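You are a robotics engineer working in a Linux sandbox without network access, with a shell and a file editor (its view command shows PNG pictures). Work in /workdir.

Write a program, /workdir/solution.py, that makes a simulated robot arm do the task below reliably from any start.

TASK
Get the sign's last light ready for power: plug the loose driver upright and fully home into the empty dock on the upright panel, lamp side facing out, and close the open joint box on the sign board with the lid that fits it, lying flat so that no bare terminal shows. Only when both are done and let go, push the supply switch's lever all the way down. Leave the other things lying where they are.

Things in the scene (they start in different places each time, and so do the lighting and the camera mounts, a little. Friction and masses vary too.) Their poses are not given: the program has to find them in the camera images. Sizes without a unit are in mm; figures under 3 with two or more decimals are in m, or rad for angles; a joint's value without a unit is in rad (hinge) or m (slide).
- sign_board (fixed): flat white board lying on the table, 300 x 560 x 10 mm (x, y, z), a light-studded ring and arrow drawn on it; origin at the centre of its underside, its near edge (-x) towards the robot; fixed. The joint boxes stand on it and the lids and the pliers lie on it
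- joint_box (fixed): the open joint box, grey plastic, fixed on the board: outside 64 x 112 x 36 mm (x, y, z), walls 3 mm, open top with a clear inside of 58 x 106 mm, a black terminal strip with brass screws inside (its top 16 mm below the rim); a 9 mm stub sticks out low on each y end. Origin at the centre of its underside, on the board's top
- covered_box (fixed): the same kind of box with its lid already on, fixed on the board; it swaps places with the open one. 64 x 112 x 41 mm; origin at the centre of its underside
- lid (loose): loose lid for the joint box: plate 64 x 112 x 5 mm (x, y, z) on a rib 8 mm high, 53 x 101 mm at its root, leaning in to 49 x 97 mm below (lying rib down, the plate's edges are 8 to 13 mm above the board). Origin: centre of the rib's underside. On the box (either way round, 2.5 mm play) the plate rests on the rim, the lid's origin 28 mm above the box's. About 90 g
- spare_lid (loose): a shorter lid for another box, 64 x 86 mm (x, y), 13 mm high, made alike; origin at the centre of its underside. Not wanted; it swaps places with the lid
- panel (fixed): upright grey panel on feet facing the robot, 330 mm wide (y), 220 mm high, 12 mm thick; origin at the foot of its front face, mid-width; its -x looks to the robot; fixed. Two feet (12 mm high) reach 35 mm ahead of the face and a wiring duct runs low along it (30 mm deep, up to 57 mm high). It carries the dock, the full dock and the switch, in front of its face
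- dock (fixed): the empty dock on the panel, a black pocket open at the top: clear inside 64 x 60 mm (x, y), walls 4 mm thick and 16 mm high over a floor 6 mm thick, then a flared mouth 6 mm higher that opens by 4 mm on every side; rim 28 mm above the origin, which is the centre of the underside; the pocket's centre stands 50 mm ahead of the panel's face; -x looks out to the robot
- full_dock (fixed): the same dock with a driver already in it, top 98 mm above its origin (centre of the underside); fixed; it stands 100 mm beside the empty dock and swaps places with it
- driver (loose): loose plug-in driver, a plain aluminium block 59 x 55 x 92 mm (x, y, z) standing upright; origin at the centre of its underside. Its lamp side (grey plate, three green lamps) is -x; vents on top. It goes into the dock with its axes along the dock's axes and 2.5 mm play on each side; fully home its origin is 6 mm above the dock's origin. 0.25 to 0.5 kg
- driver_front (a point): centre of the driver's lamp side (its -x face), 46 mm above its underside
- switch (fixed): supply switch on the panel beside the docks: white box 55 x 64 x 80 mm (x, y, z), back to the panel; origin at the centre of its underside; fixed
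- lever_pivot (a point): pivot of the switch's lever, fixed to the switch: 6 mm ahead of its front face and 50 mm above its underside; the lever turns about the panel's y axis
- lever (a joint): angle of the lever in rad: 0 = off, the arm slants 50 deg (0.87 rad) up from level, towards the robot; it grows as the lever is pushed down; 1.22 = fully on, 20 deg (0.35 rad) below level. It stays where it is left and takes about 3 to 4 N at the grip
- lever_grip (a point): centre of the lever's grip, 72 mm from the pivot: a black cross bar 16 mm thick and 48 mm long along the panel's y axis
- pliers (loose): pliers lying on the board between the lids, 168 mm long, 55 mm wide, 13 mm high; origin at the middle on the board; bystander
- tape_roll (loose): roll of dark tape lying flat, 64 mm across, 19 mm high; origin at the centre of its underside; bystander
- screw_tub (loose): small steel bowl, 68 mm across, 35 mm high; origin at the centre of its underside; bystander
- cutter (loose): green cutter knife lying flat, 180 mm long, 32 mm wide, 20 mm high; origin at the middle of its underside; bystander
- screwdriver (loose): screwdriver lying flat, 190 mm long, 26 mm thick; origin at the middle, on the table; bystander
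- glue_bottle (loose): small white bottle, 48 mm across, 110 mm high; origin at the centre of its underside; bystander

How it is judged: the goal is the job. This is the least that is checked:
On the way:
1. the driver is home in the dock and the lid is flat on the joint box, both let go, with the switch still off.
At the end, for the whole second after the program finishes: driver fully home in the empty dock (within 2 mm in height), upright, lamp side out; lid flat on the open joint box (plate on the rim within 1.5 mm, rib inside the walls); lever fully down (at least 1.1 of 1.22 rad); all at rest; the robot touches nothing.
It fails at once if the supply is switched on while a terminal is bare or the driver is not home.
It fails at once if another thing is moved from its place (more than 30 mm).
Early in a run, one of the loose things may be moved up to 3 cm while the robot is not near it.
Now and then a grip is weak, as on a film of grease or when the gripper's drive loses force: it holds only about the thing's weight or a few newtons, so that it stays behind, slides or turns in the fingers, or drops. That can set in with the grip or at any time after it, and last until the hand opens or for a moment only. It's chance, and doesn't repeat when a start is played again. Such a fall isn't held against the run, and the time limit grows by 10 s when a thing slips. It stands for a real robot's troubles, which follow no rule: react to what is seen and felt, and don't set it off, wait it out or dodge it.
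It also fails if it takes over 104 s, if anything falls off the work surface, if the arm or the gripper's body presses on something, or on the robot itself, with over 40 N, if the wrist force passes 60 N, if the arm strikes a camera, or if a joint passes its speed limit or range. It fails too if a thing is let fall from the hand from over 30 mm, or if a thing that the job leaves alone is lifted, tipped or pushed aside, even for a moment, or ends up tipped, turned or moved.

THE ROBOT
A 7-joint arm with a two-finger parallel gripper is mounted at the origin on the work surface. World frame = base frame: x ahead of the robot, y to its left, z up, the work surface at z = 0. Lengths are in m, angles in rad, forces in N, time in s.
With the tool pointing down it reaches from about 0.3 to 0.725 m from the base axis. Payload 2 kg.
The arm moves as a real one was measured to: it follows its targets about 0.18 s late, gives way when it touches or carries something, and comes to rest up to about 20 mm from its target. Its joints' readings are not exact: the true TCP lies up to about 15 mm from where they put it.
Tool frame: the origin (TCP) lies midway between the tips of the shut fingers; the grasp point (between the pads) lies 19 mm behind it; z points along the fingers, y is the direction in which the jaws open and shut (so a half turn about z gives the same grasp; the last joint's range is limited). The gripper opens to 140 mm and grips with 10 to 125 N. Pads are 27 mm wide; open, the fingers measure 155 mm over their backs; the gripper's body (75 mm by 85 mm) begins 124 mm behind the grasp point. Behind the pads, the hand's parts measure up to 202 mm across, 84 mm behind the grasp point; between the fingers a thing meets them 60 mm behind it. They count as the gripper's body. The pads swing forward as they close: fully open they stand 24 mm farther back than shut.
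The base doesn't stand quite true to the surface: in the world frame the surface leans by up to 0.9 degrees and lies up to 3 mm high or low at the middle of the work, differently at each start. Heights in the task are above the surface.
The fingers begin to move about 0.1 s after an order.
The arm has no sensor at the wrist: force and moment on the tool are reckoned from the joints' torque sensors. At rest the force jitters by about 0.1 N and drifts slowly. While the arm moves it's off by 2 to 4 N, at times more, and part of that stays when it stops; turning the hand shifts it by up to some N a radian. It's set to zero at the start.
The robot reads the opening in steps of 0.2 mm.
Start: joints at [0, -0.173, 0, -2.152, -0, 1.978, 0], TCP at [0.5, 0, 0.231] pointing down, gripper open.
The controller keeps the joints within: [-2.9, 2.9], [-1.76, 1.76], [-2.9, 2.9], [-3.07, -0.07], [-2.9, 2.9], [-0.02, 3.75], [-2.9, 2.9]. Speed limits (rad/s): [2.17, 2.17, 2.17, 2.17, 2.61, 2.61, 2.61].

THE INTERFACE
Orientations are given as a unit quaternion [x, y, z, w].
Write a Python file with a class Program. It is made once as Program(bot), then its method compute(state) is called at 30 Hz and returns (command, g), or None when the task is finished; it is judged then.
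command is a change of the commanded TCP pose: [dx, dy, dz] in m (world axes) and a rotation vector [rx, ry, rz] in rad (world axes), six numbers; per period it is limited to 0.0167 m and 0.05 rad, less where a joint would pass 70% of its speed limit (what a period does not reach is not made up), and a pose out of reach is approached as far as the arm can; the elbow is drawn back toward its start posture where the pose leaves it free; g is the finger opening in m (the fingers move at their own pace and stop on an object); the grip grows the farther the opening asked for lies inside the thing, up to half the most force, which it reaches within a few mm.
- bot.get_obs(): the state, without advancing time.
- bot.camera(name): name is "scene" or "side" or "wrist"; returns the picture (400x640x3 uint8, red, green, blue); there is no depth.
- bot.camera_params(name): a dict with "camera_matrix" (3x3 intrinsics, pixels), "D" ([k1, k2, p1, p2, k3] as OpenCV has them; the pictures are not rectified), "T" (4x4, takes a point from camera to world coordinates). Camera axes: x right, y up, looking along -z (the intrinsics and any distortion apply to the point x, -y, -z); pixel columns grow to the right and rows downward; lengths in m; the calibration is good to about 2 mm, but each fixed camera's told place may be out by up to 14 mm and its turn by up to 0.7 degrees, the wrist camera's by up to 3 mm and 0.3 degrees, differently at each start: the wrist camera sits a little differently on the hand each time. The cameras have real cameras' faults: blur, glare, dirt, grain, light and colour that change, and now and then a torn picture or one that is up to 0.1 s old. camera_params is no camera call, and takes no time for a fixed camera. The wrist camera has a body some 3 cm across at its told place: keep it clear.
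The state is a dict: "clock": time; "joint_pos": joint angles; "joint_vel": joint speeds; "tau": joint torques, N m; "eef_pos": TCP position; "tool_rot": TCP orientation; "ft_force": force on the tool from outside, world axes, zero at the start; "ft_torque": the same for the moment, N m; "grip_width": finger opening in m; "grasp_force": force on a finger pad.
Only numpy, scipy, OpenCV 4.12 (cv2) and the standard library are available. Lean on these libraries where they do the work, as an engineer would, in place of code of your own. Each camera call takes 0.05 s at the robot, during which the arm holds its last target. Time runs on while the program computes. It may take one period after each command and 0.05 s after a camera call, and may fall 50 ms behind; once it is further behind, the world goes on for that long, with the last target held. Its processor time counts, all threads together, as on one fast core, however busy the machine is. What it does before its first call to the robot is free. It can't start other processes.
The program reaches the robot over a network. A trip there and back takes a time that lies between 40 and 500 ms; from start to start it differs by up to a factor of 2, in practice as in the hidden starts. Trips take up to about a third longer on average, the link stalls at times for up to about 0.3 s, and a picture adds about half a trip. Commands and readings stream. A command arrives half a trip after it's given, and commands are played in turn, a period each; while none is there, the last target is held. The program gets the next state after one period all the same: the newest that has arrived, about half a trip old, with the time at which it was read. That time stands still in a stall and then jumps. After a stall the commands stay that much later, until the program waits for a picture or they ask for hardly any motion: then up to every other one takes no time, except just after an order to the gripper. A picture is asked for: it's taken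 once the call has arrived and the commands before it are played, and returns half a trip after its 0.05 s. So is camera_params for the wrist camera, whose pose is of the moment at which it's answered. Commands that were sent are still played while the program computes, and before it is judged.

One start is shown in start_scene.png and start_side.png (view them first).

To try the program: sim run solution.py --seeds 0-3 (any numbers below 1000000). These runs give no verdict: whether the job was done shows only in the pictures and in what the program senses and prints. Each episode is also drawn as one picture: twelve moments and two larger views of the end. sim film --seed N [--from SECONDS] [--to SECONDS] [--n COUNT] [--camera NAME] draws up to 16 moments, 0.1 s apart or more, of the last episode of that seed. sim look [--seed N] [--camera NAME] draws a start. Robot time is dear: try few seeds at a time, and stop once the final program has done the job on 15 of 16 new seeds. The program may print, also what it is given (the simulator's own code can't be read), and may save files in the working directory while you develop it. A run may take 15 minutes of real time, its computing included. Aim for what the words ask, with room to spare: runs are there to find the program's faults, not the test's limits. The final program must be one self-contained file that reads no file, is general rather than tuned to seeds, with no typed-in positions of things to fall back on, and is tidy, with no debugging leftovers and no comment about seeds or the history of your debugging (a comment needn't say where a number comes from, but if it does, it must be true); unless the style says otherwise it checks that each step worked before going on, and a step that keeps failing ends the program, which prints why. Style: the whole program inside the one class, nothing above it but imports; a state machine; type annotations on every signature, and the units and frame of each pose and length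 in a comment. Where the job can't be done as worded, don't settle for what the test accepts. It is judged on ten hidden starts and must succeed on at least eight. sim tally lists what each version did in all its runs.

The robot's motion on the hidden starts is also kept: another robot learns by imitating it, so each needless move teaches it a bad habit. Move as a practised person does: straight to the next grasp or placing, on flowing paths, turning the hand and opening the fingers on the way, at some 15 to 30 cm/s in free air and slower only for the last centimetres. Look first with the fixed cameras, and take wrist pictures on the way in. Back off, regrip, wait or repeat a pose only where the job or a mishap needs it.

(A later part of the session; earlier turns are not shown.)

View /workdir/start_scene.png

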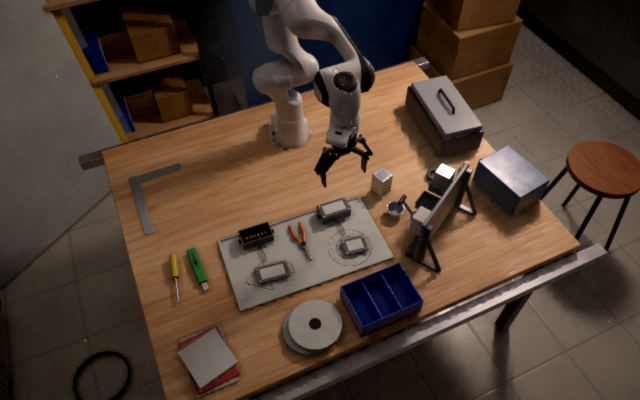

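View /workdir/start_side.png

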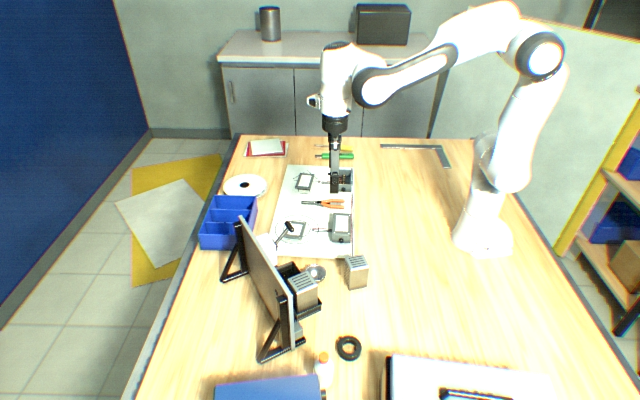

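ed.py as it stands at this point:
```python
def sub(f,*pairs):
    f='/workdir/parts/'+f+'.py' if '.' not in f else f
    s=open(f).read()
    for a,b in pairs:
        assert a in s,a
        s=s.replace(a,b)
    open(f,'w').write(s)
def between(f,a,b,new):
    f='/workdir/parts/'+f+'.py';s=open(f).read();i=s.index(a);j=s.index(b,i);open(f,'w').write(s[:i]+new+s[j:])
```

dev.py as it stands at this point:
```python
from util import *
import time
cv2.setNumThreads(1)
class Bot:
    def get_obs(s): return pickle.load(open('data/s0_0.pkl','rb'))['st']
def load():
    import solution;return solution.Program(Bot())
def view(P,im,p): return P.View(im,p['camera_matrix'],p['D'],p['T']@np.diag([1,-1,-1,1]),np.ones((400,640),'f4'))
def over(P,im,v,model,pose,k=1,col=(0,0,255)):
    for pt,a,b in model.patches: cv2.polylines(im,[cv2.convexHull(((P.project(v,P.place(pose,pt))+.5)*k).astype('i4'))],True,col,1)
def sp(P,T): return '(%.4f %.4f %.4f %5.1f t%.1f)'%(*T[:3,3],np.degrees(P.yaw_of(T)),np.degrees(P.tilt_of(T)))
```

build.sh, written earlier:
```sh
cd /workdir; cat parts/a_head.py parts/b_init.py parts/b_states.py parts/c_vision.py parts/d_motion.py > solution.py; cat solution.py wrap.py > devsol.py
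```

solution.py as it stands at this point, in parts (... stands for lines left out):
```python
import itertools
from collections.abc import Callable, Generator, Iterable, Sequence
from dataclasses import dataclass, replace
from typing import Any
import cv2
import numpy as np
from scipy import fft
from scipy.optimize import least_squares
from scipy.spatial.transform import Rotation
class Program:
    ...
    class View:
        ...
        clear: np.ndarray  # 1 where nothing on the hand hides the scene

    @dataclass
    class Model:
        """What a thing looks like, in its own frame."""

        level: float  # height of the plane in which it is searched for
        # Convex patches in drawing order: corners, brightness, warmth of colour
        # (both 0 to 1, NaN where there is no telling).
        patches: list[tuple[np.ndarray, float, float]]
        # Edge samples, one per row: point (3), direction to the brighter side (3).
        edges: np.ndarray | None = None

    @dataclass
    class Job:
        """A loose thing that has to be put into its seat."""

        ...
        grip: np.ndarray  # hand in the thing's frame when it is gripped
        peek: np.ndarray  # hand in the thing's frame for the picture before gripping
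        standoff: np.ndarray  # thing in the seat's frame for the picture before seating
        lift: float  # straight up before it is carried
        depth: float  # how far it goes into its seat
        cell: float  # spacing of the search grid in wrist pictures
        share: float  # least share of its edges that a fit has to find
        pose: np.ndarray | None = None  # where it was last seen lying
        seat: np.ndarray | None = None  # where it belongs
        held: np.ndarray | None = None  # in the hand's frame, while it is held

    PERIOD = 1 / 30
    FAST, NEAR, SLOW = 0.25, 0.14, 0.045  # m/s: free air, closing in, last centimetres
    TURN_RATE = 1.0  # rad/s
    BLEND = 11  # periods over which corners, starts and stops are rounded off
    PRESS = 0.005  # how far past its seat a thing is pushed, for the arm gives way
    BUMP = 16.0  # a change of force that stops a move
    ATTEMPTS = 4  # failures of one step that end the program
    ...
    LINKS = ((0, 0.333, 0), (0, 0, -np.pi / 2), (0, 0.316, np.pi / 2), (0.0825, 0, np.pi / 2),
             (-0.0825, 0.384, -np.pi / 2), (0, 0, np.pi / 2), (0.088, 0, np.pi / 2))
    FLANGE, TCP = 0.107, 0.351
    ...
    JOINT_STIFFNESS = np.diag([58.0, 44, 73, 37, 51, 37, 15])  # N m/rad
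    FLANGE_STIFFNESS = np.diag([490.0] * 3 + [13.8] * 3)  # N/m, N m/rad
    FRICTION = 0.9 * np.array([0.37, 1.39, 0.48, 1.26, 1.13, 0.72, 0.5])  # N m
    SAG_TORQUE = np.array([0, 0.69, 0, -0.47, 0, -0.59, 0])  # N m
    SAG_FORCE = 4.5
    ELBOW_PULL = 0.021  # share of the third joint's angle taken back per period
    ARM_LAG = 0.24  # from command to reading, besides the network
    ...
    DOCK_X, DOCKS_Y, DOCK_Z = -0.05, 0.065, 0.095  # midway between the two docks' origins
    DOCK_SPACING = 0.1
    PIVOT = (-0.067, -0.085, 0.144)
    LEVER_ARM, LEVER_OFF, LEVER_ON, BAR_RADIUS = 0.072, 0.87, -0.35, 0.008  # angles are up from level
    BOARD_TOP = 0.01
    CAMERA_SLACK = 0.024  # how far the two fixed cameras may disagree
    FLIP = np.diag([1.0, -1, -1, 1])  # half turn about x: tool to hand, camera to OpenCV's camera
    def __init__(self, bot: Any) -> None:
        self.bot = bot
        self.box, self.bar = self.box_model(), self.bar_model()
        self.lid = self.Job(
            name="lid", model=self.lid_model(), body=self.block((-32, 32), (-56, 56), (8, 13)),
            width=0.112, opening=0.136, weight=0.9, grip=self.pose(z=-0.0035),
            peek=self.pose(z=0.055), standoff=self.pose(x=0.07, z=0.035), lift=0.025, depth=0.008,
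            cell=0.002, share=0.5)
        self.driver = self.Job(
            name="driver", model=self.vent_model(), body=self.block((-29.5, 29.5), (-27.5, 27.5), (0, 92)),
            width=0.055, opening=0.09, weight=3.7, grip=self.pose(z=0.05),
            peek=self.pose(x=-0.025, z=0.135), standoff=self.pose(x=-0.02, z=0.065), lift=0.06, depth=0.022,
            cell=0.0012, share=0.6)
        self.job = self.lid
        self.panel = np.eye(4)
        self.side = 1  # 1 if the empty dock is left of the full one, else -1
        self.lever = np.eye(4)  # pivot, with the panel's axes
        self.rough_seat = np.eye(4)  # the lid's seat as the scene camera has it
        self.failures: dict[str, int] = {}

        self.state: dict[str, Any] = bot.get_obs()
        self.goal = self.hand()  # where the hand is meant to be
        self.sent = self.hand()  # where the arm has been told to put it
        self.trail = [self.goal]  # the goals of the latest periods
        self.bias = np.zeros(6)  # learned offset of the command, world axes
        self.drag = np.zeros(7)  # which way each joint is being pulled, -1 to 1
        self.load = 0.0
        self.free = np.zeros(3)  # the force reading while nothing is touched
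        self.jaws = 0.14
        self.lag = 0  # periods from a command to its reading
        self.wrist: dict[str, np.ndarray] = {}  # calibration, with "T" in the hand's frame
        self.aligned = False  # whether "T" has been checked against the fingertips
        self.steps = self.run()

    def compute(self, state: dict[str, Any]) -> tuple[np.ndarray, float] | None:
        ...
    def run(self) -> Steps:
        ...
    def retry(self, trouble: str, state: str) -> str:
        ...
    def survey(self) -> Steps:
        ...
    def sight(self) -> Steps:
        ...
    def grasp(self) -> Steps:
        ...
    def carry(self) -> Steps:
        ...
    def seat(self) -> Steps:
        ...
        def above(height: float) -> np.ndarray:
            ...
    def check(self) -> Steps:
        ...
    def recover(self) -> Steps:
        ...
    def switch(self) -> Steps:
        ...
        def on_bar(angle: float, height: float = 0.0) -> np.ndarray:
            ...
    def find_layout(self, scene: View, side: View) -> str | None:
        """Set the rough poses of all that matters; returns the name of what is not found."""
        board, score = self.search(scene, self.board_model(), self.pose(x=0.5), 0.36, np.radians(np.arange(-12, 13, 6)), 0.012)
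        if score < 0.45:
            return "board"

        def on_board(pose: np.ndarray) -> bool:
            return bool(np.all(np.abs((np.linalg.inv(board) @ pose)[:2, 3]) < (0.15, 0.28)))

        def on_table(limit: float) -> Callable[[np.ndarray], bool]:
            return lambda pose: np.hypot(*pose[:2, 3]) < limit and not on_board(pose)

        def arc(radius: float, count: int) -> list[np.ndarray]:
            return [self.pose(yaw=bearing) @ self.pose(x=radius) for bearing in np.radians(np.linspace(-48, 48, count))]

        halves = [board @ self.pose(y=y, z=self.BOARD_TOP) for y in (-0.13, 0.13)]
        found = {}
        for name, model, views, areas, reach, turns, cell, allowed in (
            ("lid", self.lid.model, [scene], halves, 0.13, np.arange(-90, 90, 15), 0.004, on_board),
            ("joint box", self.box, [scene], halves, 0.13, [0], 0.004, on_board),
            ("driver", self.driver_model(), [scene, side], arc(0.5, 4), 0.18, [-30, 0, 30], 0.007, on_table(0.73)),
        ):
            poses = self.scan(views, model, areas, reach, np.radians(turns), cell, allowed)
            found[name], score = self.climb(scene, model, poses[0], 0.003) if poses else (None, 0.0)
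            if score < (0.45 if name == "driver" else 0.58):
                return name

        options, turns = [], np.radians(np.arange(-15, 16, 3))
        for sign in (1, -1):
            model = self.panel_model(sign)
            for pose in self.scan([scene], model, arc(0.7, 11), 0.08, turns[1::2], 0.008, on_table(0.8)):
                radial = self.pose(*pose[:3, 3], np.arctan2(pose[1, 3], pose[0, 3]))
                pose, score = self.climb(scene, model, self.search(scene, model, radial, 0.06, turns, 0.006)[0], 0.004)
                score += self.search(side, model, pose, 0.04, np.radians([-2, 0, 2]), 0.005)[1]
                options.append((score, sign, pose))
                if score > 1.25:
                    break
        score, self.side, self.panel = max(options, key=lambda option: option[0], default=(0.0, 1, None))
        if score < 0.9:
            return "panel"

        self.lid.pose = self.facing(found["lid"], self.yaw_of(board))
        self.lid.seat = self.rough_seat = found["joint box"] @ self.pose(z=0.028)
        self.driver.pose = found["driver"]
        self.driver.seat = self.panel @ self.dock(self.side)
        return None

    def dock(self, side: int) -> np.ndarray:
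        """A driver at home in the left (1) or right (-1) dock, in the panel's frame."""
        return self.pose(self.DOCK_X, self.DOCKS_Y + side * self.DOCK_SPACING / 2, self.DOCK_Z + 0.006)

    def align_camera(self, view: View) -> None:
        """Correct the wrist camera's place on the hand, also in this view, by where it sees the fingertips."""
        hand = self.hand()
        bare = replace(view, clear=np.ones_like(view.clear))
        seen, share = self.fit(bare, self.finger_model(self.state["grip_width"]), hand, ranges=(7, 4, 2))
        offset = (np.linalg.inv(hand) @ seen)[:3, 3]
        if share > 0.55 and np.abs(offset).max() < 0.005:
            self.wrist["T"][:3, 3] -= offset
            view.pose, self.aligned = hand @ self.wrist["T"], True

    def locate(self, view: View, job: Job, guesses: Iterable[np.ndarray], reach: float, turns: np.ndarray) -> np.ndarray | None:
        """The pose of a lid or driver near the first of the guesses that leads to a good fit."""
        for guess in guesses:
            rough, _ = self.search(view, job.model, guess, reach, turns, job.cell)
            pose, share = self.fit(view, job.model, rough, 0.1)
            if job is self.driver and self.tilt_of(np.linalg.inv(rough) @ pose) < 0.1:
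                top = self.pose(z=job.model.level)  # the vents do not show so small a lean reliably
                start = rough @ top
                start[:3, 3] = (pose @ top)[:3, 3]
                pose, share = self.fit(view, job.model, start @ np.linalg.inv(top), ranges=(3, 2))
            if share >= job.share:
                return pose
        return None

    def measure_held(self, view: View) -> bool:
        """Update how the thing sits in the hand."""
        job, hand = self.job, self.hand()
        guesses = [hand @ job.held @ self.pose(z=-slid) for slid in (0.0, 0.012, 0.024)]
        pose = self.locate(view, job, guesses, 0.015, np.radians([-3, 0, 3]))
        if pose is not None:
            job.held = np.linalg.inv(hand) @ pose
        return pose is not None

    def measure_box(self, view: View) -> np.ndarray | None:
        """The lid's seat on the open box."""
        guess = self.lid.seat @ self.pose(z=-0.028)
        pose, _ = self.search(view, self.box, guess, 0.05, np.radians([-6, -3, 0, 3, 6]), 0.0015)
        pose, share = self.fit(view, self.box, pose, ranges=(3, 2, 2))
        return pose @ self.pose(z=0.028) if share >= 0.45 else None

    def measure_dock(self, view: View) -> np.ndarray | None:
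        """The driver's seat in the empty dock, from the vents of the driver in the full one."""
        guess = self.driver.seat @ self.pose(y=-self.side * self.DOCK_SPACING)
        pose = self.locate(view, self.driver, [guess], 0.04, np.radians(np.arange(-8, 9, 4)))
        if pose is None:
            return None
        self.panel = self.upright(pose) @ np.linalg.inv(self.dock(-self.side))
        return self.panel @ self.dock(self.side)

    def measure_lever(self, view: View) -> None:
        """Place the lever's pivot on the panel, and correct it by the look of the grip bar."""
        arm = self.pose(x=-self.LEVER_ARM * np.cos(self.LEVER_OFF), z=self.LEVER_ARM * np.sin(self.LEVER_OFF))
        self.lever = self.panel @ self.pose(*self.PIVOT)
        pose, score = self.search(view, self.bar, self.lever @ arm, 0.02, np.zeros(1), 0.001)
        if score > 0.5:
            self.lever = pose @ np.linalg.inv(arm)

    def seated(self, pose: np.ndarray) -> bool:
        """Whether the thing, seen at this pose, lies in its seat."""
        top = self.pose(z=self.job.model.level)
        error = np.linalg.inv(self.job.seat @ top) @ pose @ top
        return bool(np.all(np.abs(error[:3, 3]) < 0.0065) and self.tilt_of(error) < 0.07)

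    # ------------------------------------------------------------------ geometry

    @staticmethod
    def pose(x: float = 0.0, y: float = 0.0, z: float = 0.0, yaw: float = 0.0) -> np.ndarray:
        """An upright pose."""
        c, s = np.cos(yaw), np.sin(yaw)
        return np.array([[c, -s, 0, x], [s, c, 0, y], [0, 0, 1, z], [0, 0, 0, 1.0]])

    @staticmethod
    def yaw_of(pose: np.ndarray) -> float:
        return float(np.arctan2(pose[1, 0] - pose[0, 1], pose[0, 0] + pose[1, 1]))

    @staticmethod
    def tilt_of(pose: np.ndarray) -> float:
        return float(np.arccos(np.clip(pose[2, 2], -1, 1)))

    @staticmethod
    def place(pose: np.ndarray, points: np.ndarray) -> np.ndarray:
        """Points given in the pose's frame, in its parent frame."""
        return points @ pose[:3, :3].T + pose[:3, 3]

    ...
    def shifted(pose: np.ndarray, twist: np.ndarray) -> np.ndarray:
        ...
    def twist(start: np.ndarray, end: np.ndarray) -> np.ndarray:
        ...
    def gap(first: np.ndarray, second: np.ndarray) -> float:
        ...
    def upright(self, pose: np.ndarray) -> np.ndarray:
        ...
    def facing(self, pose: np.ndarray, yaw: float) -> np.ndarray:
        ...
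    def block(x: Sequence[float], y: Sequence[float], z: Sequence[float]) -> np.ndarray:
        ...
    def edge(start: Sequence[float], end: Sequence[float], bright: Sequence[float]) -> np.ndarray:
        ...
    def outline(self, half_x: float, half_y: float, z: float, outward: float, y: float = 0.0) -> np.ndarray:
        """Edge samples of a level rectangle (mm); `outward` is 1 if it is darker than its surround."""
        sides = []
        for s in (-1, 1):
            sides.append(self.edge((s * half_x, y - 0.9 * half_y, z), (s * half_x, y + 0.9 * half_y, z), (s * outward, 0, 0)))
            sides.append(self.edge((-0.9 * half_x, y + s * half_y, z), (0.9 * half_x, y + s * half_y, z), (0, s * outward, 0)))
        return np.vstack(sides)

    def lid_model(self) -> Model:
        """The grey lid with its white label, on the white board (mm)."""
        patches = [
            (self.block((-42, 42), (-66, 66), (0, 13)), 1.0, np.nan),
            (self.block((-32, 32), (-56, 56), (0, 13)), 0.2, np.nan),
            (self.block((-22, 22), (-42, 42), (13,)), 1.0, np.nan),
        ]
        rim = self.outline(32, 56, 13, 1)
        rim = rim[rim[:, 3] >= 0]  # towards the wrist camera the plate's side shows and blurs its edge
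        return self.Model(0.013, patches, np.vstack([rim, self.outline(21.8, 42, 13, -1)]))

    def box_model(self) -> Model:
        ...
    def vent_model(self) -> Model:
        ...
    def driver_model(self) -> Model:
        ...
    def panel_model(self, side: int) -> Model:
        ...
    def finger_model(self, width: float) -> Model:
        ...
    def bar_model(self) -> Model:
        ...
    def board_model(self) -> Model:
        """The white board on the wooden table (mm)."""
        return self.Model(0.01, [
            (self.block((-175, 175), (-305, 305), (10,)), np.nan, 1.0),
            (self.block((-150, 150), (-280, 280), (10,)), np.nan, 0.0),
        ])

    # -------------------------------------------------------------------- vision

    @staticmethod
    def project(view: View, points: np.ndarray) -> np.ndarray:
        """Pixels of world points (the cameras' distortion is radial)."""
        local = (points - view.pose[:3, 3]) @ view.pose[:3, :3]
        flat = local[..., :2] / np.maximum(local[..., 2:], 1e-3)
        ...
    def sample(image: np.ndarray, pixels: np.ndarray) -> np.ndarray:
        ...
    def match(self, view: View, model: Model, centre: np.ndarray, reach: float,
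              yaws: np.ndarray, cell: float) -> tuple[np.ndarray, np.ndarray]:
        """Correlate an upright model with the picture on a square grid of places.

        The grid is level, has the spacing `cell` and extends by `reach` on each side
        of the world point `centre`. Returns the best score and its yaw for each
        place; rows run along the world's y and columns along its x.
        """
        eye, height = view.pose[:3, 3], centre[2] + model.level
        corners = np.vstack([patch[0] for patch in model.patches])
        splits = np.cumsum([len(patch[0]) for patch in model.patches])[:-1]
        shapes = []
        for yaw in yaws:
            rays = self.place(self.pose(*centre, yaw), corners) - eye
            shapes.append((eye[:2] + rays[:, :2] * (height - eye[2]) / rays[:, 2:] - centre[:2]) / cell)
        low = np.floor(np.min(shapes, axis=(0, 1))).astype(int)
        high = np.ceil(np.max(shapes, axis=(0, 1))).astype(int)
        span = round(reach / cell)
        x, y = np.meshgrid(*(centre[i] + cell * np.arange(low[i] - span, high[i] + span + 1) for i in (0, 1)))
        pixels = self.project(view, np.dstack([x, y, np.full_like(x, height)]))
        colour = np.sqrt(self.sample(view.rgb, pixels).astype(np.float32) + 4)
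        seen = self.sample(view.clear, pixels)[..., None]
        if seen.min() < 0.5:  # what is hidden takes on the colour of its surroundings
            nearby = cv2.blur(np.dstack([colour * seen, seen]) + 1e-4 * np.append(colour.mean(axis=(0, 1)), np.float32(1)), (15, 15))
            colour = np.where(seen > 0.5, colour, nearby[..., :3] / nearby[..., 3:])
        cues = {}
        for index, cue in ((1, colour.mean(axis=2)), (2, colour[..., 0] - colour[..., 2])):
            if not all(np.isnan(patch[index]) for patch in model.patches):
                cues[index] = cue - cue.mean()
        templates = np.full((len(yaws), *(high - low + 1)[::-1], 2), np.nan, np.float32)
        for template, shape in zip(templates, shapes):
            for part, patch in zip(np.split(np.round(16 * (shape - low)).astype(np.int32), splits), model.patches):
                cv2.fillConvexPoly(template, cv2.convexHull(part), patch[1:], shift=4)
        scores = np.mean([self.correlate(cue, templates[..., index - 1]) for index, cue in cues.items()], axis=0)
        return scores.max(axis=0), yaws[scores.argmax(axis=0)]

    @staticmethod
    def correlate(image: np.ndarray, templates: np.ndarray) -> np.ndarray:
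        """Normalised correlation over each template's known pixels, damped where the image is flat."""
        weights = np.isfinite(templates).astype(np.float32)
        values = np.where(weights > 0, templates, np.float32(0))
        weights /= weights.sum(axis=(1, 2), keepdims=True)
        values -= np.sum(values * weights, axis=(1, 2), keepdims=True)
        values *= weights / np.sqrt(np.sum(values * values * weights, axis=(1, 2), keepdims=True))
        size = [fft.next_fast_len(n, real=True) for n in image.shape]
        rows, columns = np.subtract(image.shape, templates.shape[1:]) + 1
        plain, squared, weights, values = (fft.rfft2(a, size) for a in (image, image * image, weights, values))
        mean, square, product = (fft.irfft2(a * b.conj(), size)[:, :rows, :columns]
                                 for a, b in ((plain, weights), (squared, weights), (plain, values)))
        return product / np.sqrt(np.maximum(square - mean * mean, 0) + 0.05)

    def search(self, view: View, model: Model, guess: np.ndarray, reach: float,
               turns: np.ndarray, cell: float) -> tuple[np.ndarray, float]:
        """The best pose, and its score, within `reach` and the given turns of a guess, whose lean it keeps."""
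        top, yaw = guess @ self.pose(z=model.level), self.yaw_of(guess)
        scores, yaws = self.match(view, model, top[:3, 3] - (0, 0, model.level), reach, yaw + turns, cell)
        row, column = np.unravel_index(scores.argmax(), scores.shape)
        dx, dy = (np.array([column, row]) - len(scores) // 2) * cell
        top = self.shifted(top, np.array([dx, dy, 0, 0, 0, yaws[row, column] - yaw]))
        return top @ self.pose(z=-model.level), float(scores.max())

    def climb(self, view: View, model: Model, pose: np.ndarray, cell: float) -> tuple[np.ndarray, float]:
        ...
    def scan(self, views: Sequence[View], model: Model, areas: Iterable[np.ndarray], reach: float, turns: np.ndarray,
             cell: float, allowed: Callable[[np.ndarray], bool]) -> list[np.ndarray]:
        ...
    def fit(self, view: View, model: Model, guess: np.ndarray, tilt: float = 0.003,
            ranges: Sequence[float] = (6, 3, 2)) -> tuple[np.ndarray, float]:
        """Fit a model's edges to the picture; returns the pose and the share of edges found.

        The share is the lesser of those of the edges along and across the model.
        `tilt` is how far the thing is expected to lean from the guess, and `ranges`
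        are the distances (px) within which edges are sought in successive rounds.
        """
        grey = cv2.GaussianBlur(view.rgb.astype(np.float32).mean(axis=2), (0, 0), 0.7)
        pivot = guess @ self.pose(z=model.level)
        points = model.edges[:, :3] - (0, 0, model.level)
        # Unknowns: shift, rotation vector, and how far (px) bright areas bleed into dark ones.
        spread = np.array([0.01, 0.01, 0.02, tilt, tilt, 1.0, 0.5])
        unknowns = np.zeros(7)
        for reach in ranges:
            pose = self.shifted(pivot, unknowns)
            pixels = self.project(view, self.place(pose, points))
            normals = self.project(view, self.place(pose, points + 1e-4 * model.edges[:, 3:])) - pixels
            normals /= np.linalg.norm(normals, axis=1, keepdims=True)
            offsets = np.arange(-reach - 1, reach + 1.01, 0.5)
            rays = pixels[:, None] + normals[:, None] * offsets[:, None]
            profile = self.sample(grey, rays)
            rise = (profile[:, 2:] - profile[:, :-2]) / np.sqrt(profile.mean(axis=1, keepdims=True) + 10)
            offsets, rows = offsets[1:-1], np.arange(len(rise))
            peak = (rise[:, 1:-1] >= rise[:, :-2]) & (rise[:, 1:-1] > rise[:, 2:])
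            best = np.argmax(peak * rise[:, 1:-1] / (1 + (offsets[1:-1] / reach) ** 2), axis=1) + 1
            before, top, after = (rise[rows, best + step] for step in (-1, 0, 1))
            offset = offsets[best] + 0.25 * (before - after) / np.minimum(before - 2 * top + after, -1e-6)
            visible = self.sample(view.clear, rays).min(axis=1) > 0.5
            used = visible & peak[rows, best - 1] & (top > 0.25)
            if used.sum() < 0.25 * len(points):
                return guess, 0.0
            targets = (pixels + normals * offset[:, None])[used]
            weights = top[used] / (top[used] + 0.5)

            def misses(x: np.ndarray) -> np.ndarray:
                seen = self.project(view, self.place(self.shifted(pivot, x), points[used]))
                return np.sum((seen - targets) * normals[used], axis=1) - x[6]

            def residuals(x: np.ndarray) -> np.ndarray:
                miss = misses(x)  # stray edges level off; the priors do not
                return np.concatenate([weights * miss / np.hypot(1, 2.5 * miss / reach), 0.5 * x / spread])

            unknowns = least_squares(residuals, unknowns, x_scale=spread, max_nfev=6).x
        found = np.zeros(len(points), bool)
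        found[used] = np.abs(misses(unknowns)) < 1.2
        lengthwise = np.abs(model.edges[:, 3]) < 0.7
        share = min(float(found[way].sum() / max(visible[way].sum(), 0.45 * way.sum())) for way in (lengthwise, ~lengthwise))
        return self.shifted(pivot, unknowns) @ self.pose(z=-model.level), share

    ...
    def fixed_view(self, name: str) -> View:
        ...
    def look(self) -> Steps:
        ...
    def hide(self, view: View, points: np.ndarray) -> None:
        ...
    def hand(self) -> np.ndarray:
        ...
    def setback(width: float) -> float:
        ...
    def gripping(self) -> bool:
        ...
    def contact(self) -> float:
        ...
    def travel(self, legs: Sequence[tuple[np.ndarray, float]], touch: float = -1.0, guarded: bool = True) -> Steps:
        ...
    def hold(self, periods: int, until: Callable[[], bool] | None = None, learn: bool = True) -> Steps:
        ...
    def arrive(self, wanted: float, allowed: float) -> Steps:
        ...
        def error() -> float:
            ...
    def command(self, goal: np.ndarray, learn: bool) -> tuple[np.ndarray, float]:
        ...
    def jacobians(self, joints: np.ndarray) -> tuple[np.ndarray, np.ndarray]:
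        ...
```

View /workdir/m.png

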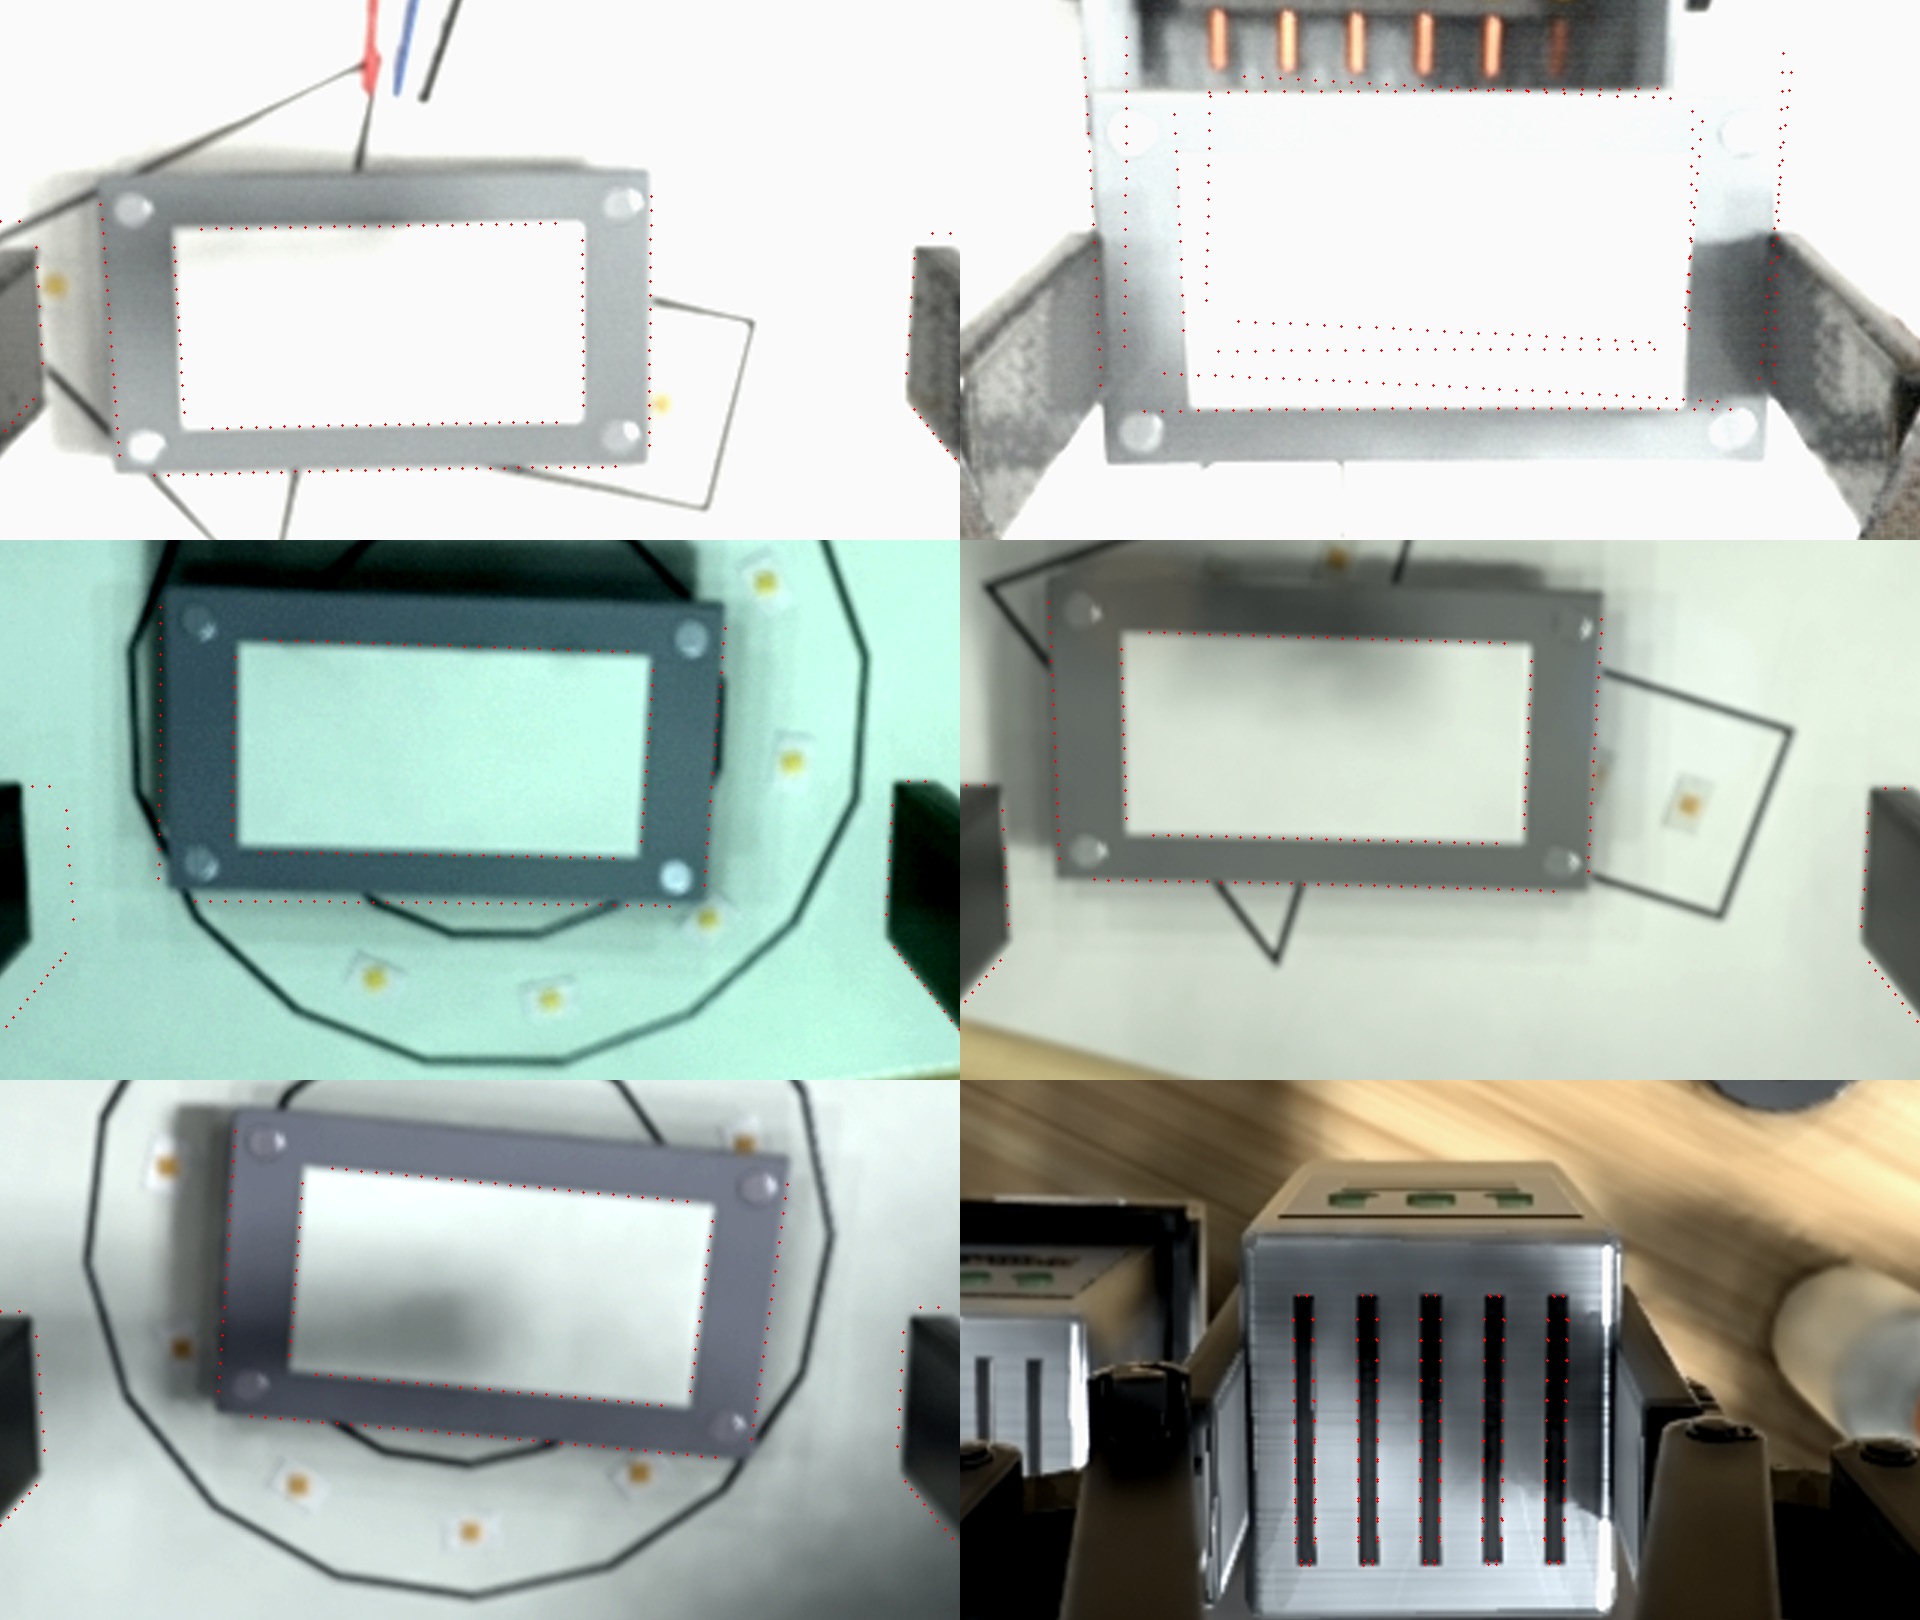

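```bash
cd /workdir; python3 - <<'E'
from ed import *
sub('a_head',('''        # Convex patches in drawing order: corners, brightness, warmth of colour
        # (both 0 to 1, NaN where there is no telling).
        patches: list[tuple[np.ndarray, float, float]]
''','''        cue: str  # what is compared: "brightness", "warmth" of colour, or "groove" for thin dark lines
        # Convex patches in drawing order: corners, and the cue's value (NaN where there is no telling).
        patches: list[tuple[np.ndarray, float]]
'''))
between('c_vision',"    def lid_model(","    # -------------------------------------------------------------------- vision",'''    def lid_model(self, margin: float) -> Model:
        """The grey lid with its white label, and a margin of white board round it (mm)."""
        patches = [
            (self.block((-32 - margin, 32 + margin), (-56 - margin, 56 + margin), (0, 13) if margin else (13,)), 1.0),
            (self.block((-32, 32), (-56, 56), (0, 13) if margin else (13,)), 0.2),
            (self.block((-22, 22), (-42, 42), (13,)), 1.0),
        ]
        rim = self.outline(32, 56, 13, 1)
        rim = rim[rim[:, 3] >= 0]  # towards the wrist camera the plate's side shows and blurs its edge
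        return self.Model(0.013, "brightness", patches, np.vstack([rim, self.outline(21.8, 42, 13, -1)]))

    def box_model(self) -> Model:
        """The open joint box with its six brass screws (mm)."""
        patches = [
            (self.block((-42, 42), (-66, 66), (0, 36)), 1.0),
            (self.block((-32, 32), (-56, 56), (0, 36)), 0.3),
            (self.block((-29, 29), (-53, 53), (36,)), 0.0),
        ]
        edges, ring = [self.outline(32, 56, 36, 1), self.outline(29, 53, 36, 1)], self.ring(12)
        for y in np.arange(-35, 36, 14):
            screw = (4 * ring + (0, y, 21.5)) / 1000
            patches.append((screw, 1.5))
            edges.append(np.hstack([screw, -ring]))
        return self.Model(0.036, "brightness", patches, np.vstack(edges))

    def vent_model(self) -> Model:
        """The driver's top with its five vent slots, as the wrist camera sees it (mm)."""
        patches, edges = [(self.block((-26, 26), (-24, 24), (92,)), 0.0)], []
        for y in np.arange(-2, 3) * 55 / 6:
            patches.append((self.block((-19.6, 19.6), (y - 0.8, y + 0.8), (92,)), 1.0))
            slot = self.outline(20.15, 1.4, 92, 1, y)
            edges += [slot, slot[slot[:, 3] != 0]]  # the short ends count double
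        return self.Model(0.092, "groove", patches, np.vstack(edges))

    def driver_model(self) -> Model:
        """The driver from afar: a grey top on sides that mirror the wooden table (mm)."""
        return self.Model(0.092, "warmth", [
            (self.block((-42, 42), (-40, 40), (40, 92)), 1.0),
            (self.block((-29.5, 29.5), (-27.5, 27.5), (92,)), 0.0),
        ])

    def panel_model(self, side: int) -> Model:
        """The panel from afar (mm); `side` is 1 if the empty dock is left of the full one, else -1."""
        z, empty, full = 1000 * self.DOCK_Z, 1000 * self.dock(side)[1, 3], 1000 * self.dock(-side)[1, 3]
        docks = [self.block((-89, -12), (y - 37, y + 37), (z, z + 28)) for y in (empty, full)]
        feet, struts, posts = [], [], []
        for y in ((-155, -143), (143, 155)):
            feet.append(self.block((-35, 90), y, (0, 12)))
            struts.append(np.vstack([self.block((89, 93), y, (10,)), self.block((22, 26), y, (136,))]))
            posts.append(self.block((12, 26), y, (0, 195)))
        margin = self.block((-14, 14), (-14, 14), (0,))
        driver = ((-79.5, -20.5), (full - 27.5, full + 27.5))
        layers = [
            ([(part[:, None] + margin).reshape(-1, 3) for part in feet + struts + docks], 1.0),
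            (feet + docks, 0.0),
            ([self.block((-55, 0), (-119, -55), (100, 180))], np.nan),
            ([self.block(*driver, (z + 28, z + 98))], 0.65),
            ([self.block(*driver, (z + 98,))], 1.3),
            ([self.block((0, 12), (-165, 165), (0, 220))], np.nan),
            (struts + posts, 0.0),
        ]
        return self.Model(0.11, "brightness", [(part, shade) for parts, shade in layers for part in parts])

    def board_model(self) -> Model:
        """The white board on the wooden table (mm)."""
        return self.Model(0.01, "warmth", [
            (self.block((-175, 175), (-305, 305), (10,)), 1.0),
            (self.block((-150, 150), (-280, 280), (10,)), 0.0),
        ])

    def bar_model(self) -> Model:
        """The lever's black grip bar from above (mm)."""
        return self.Model(0.0, "brightness", [
            (np.vstack([radius * self.ring(16) + (0, y, 0) for y in (-16, 16)]) / 1000, shade)
            for radius, shade in ((13, 1.0), (8, 0.0))
        ])

    def finger_model(self, width: float) -> Model:
        """The dark fingertips at an opening, against a bright ground (mm, hand frame)."""
        half, tip = 500 * width, 1000 * self.setback(width)
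        edges = []
        for s in (-1, 1):
            edges += 2 * [self.edge((-11, s * half, tip), (11, s * half, tip), (0, -s, 0))]
            edges += 3 * [self.edge((-13.5, s * (half + 1), tip), (-13.5, s * (half + 6.5), tip), (-1, 0, 0))]
            edges.append(self.edge((13.5, s * half, tip + 3), (13.5, s * half, tip + 35), (1, 0, 0)))
        return self.Model(tip / 1000, "brightness", [], np.vstack(edges))

''')
sub('c_vision',("    @staticmethod\n    def edge(",'''    @staticmethod
    def ring(count: int) -> np.ndarray:
        """Points round the level unit circle."""
        angles = np.linspace(0, 2 * np.pi, count, endpoint=False)
        return np.column_stack([np.cos(angles), np.sin(angles), np.zeros(count)])

    @staticmethod
    def edge('''))
between('c_vision',"        colour = np.sqrt(self.sample(","    def search(",'''        colour = np.sqrt(self.sample(view.rgb, pixels).astype(np.float32) + 4)
        cue = colour[..., 0] - colour[..., 2] if model.cue == "warmth" else colour.mean(axis=2)
        if model.cue == "groove":
            depth = cv2.morphologyEx(cue, cv2.MORPH_BLACKHAT, np.ones((5, 5), np.uint8))
            cue = 4 * depth / (depth + 1)
        templates = np.full((len(yaws), *(high - low + 1)[::-1]), np.nan, np.float32)
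        for template, shape in zip(templates, shapes):
            for part, (_, value) in zip(np.split(np.round(16 * (shape - low)).astype(np.int32), splits), model.patches):
                cv2.fillConvexPoly(template, cv2.convexHull(part), value, shift=4)
        scores = self.correlate(cue - cue.mean(), self.sample(view.clear, pixels), templates)
        return scores.max(axis=0), yaws[scores.argmax(axis=0)]

    @staticmethod
    def correlate(image: np.ndarray, seen: np.ndarray, templates: np.ndarray) -> np.ndarray:
        """Normalised correlation over the pixels that are seen in the image and known in each template.

        It is damped where the image is flat or little of it is seen.
        """
        known = np.isfinite(templates)
        weights = known.astype(np.float32) / known.sum(axis=(1, 2), keepdims=True, dtype=np.float32)
        values = np.where(known, templates, np.float32(0))
        size = [fft.next_fast_len(n, real=True) for n in image.shape]
        rows, columns = np.subtract(image.shape, templates.shape[1:]) + 1
        pictures = [fft.rfft2(seen * image ** power, size) for power in range(3)]
        patterns = [fft.rfft2(weights * values ** power, size).conj() for power in range(3)]
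        part, *sums = (fft.irfft2(pictures[i] * patterns[j], size)[:, :rows, :columns]
                       for i, j in ((0, 0), (1, 0), (2, 0), (0, 1), (0, 2), (1, 1)))
        part = np.maximum(part, 0.05)
        a, aa, b, bb, ab = (total / part for total in sums)
        spread = (np.maximum(aa - a * a, 0) + 0.05) * np.maximum(bb - b * b, 0.02)
        return (ab - a * b) / np.sqrt(spread) * np.sqrt(np.minimum(part / 0.7, 1))

''')
between('c_vision',"    def fit(","        grey = cv2",'''    def fit(self, view: View, model: Model, guess: np.ndarray, tilt: float,
            ranges: Sequence[float] = (7, 4, 2.5, 2)) -> tuple[np.ndarray, float]:
        """Fit a model's edges to the picture; returns the pose and the share of edges found.

        `tilt` is how far the thing is expected to lean from the guess, and `ranges` are
        the distances (px) within which edges are sought in successive rounds. The share
        is the lesser of those of the edges that run along and across the model.
        """
''')
between('c_vision',"            weights = top[used]","        found = np.zeros",'''            weights = top[used] / (top[used] + 1.0)
            weights *= 8 / np.linalg.norm(weights)  # neighbouring samples err together

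            def misses(x: np.ndarray) -> np.ndarray:
                seen = self.project(view, self.place(self.shifted(pivot, x), points[used]))
                return np.sum((seen - targets) * normals[used], axis=1) - x[6]

            def residuals(x: np.ndarray) -> np.ndarray:
                miss = misses(x)  # stray edges level off; the priors do not
                return np.concatenate([weights * miss / np.hypot(1, miss / softness), 0.1 * reach * x / spread])

            softness = 0.25 * reach ** 1.5
            unknowns = least_squares(residuals, unknowns, method="lm", x_scale=spread, ftol=1e-3, xtol=1e-3).x
''')
sub('c_vision',("1.0, 0.5])","1.0, 0.4])"))
between('b_states',"    def align_camera(","    def measure_lever(",'''    def align_camera(self, view: View) -> None:
        """Correct the wrist camera's place on the hand, also in this view, by where it sees the fingertips."""
        hand = self.hand()
        bare = replace(view, clear=np.ones_like(view.clear))
        seen, share = self.fit(bare, self.finger_model(self.state["grip_width"]), hand, 0.003, (14, 8, 4, 2.5, 2))
        offset = (np.linalg.inv(hand) @ seen)[:3, 3]
        if share > 0.3 and np.abs(offset).max() < 0.006:
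            self.wrist["T"][:3, 3] -= offset
            view.pose, self.aligned = hand @ self.wrist["T"], True

    def locate(self, view: View, job: Job, guesses: Sequence[np.ndarray], reach: float, turns: np.ndarray,
               tilt: float = 0.0) -> np.ndarray | None:
        """The pose of a lid or driver: the best fit found within `reach` and the turns of the guesses.

        `tilt` is how far it may lean from them, if that is more than usual.
        """
        best, best_share = None, job.share
        for guess in guesses:
            starts = [self.search(view, job.model, guess, reach, turns, job.cell)[0]]
            for start in starts + ([guess] if reach < 0.02 else []):
                pose, share = self.fit(view, job.model, start, max(tilt, job.tilt))
                if share > best_share:
                    best, best_share = pose, share
                if best_share > 0.75:
                    return best
        return best

    def measure_held(self, view: View) -> bool:
        """Update how the thing sits in the hand."""
        job, hand = self.job, self.hand()
        turns = np.radians([-3, 0, 3])
        pose = self.locate(view, job, [hand @ job.held], 0.012, turns)
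        if pose is not None:
            job.held = np.linalg.inv(hand) @ pose
        return pose is not None

    def measure_box(self, view: View) -> np.ndarray | None:
        """The lid's seat on the open box."""
        guess = self.lid.seat @ self.pose(z=-0.028)
        pose, _ = self.search(view, self.box, guess, 0.05, np.radians([-6, -3, 0, 3, 6]), 0.0015)
        pose, share = self.fit(view, self.box, pose, 0.005, (4, 2.5, 2, 2))
        return pose @ self.pose(z=0.028) if share >= 0.45 else None

    def measure_dock(self, view: View) -> np.ndarray | None:
        """The driver's seat in the empty dock, from the vents of the driver in the full one."""
        guess = self.driver.seat @ self.pose(y=-self.side * self.DOCK_SPACING)
        pose = self.locate(view, self.driver, [guess], 0.04, np.radians(np.arange(-8, 9, 4)))
        if pose is None:
            return None
        self.panel = self.upright(pose) @ np.linalg.inv(self.dock(-self.side))
        return self.panel @ self.dock(self.side)

''')
sub('b_init',("self.lid_model()","self.lid_model(0)"),("share=0.5)","share=0.45, tilt=0.02)"),("share=0.6)","share=0.6, tilt=0.003)"),("        pose: np.ndarray | None","        tilt: float  # how far a fit is free to lean it: the lid's label shows a lean well, the vents do not\n        pose: np.ndarray | None"))
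sub('b_states',('("lid", self.lid.model,','("lid", self.lid_model(10),'))
E
sh build.sh; cat > reg2.py <<'E'
from dev import *
import glob,sys
from multiprocessing import Pool
P=load();rng=np.random.default_rng(0);rad=np.radians
def jit(T,xy,z,yaw): return P.pose(*rng.uniform(-xy,xy,2),rng.uniform(-z,z))@T@P.pose(yaw=rad(rng.uniform(-yaw,yaw)))
def rep(name,res,lv,hand):
    ok=[r for r in res if r is not None]
    if not ok: return f'  {name} NONE'
    X=np.array([np.r_[(np.linalg.inv(hand)@r@P.pose(z=lv))[:3,3]*1e3-[0,0,lv*1e3],np.degrees(P.yaw_of(r)),np.degrees(r[:2,2])] for r in ok]);m=np.median(X,0);d=np.abs(X-m).max(0)
    return f'  {name} {len(ok)}/{len(res)} {m.round(1)} dev {d[:4].round(1)} sh {min(SH[-len(res):]):.2f}'+(' <<<<' if d[:3].max()>1.5 or len(ok)<len(res) else '')
SH=[];_f=P.fit
def fit(*a,**k):
    r=_f(*a,**k);SH.append(r[1]);return r
P.fit=fit
def one(f):
    log,pics=pickle.load(open(f,'rb'));o=[f];seen=set();N=5
    vs=[P.View(**p['v']) for p in pics[:2]];P.find_layout(*vs)
    for p in pics[2:]:
        if p['cam']!='wrist' or p['name'] in seen: continue
        seen.add(p['name']);v=P.View(**p['v']);h=p['hand'];st,j=p['name'].split(':');job=P.job=getattr(P,j);P.state=p['st'];lv=job.model.level
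        if st=='sight':
            if j=='lid':
                a,s=_f(P.View(v.rgb,v.matrix,v.distortion,v.pose,v.clear*0+1),P.finger_model(p['st']['grip_width']),h,.003,(14,8,4,2.5,2));o.append(f'  fingers {((np.linalg.inv(h)@a)[:3,3]*1e3).round(1)} {s:.2f}')
            g=P.upright(h@np.linalg.inv(job.peek));o.append(rep(p['name'],[P.locate(v,job,[jit(g,.01,.01,8)],.07,rad(np.arange(-25,26,5))) for _ in range(N)],lv,h))
        if st=='check':
            g=[x for x in p['fits']][-1][1];o.append(rep(p['name'],[P.locate(v,job,[jit(g,.003,.004,1)],.008,rad([-3,0,3])) for _ in range(N)],lv,h))
        if st=='carry':
            v2=P.View(v.rgb,v.matrix,v.distortion,v.pose,v.clear.copy());cv2.rectangle(v2.clear,*(((205,150),(435,330)) if j=='lid' else ((262,150),(380,340))),1,-1)
            o.append(rep('held:'+j,[P.locate(v2,job,[jit(h@np.linalg.inv(job.grip),.003,.003,1)],.012,rad([-3,0,3])) for _ in range(N)],lv,h))
            P.hide(v,P.place(h@np.linalg.inv(job.grip),job.body));res=[]
            for _ in range(N):
                job.seat=jit(h@np.linalg.inv(job.grip)@np.linalg.inv(job.standoff),.008,.005,2);job.seat=P.upright(job.seat)
                res.append(P.measure_box(v) if j=='lid' else P.measure_dock(v))
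            o.append(rep('seat:'+j,res,0,h))
    return '\n'.join(o)
fs=sorted(glob.glob('data/r_*'))
fs=[f for f in fs if any(a in f for a in sys.argv[1:])] if sys.argv[1:] else fs
with Pool(4) as pool: print('\n'.join(pool.map(one,fs)))
E
mkdir -p old; mv data/r_219233397.pkl data/r_219402025.pkl data/r_219599379.pkl old/; OMP_NUM_THREADS=1 python3 reg2.py
```

```text
data/r_219768819.pkl
  fingers [-1.1 -1.5 -2.5] 0.59
  sight:lid 5/5 [ 22.  -12.6 -50.2  13.4   1.3   1.4] dev [0. 0. 0. 0.] sh 0.67
  held:lid 5/5 [-1.6  0.2  1.5 -2.1  0.9  1.2] dev [0.1 0.  0.  0.1] sh 0.79
  seat:lid 5/5 [-54.2  -1.7 -28.4  -2.9  -0.4   0.6] dev [0.  0.  0.1 0. ] sh 0.75
  check:lid 5/5 [ -3.7  -1.3 -58.1  -3.4   4.9   1.6] dev [0. 0. 0. 0.] sh 0.59
  sight:driver 5/5 [  74.1  -21.8 -125.     6.5   -0.5   -0. ] dev [0.  0.  0.1 0. ] sh 1.00
  held:driver 5/5 [ -1.4  -0.  -47.9  26.8  -0.4  -0.5] dev [0.1 9.1 0.4 0.1] sh 1.00 <<<<
  seat:driver 5/5 [  20.3    0.6 -108.6   26.5    0.     0. ] dev [0. 0. 0. 0.] sh 1.00
  check:driver 5/5 [  14.8  102.6 -145.2   26.5   -0.     0. ] dev [0. 0. 0. 0.] sh 1.00
data/r_220015784.pkl
  fingers [-0.4 -1.6  1.4] 0.68
  sight:lid 5/5 [ -2.2   3.5 -50.6  -7.6  -0.8   1.1] dev [0.  0.  0.1 0. ] sh 0.69
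  held:lid 5/5 [ 0.4 -1.5  2.1  1.6  0.   0.5] dev [0. 0. 0. 0.] sh 0.81
  seat:lid 5/5 [-77.2  -1.7 -31.2  -0.1  -1.2   0.5] dev [0. 0. 0. 0.] sh 0.77
  check:lid 5/5 [ -3.7  -0.6 -63.8  -0.5  -1.5   2.4] dev [0. 0. 0. 0.] sh 0.61
  sight:driver 5/5 [  50.3   -8.4 -129.6   29.8   -0.4   -0.2] dev [0.  0.  0.1 0. ] sh 1.00
  held:driver 5/5 [ -1.   -1.5 -48.4  25.5  -0.4  -0.5] dev [0.3 9.1 1.  0.1] sh 1.00 <<<<
  seat:driver 5/5 [  28.5    3.  -108.    23.9    0.     0. ] dev [0. 0. 0. 0.] sh 0.72
data/r_220016339.pkl
  fingers [ 1.7 -0.8 -0.9] 0.71
  sight:lid 5/5 [ -3.1 -24.2 -54.3  13.    1.    0.8] dev [0. 0. 0. 0.] sh 0.69
  held:lid 5/5 [-0.8 -0.7  0.3 -1.9  0.6  0.4] dev [0. 0. 0. 0.] sh 0.28
  seat:lid 5/5 [-69.1 -14.4 -31.1  -3.1  -0.7   0.1] dev [0. 0. 0. 0.] sh 0.72
  check:lid 5/5 [ -3.   -0.8 -58.8  -3.7   0.1   2.4] dev [0. 0. 0. 0.] sh 0.59
  sight:driver 5/5 [  55.4   10.1 -126.6   13.1   -0.5   -0.1] dev [0. 0. 0. 0.] sh 1.00
  held:driver 5/5 [ -1.5 -10.2 -46.9  23.8  -0.3  -0.6] dev [0.2 9.1 0.4 0.1] sh 0.94 <<<<
  seat:driver 5/5 [  30.6   -7.8 -109.8   24.     0.     0. ] dev [0.1 0.  0.1 0.1] sh 0.76
data/r_220017231.pkl
  fingers [ 0.9 -3.6 -0.1] 0.59
  sight:lid 5/5 [ -1.2  -8.5 -51.9 -10.5   1.7   0.4] dev [0.  0.  0.1 0. ] sh 0.45
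data/r_220017237.pkl
  fingers [ 1.2 -0.9  1.9] 0.44
  sight:lid 5/5 [ 23.  -21.  -49.6   9.6   0.8   0.3] dev [0. 0. 0. 0.] sh 0.70
  held:lid 4/5 [-1.9 -0.9  2.2 -1.9  4.4 -0.3] dev [0.1 0.1 0.1 0.1] sh 0.00 <<<<
  seat:lid 5/5 [-51.2 -10.5 -28.6  -3.2  -0.5   0.3] dev [0. 0. 0. 0.] sh 0.51
```

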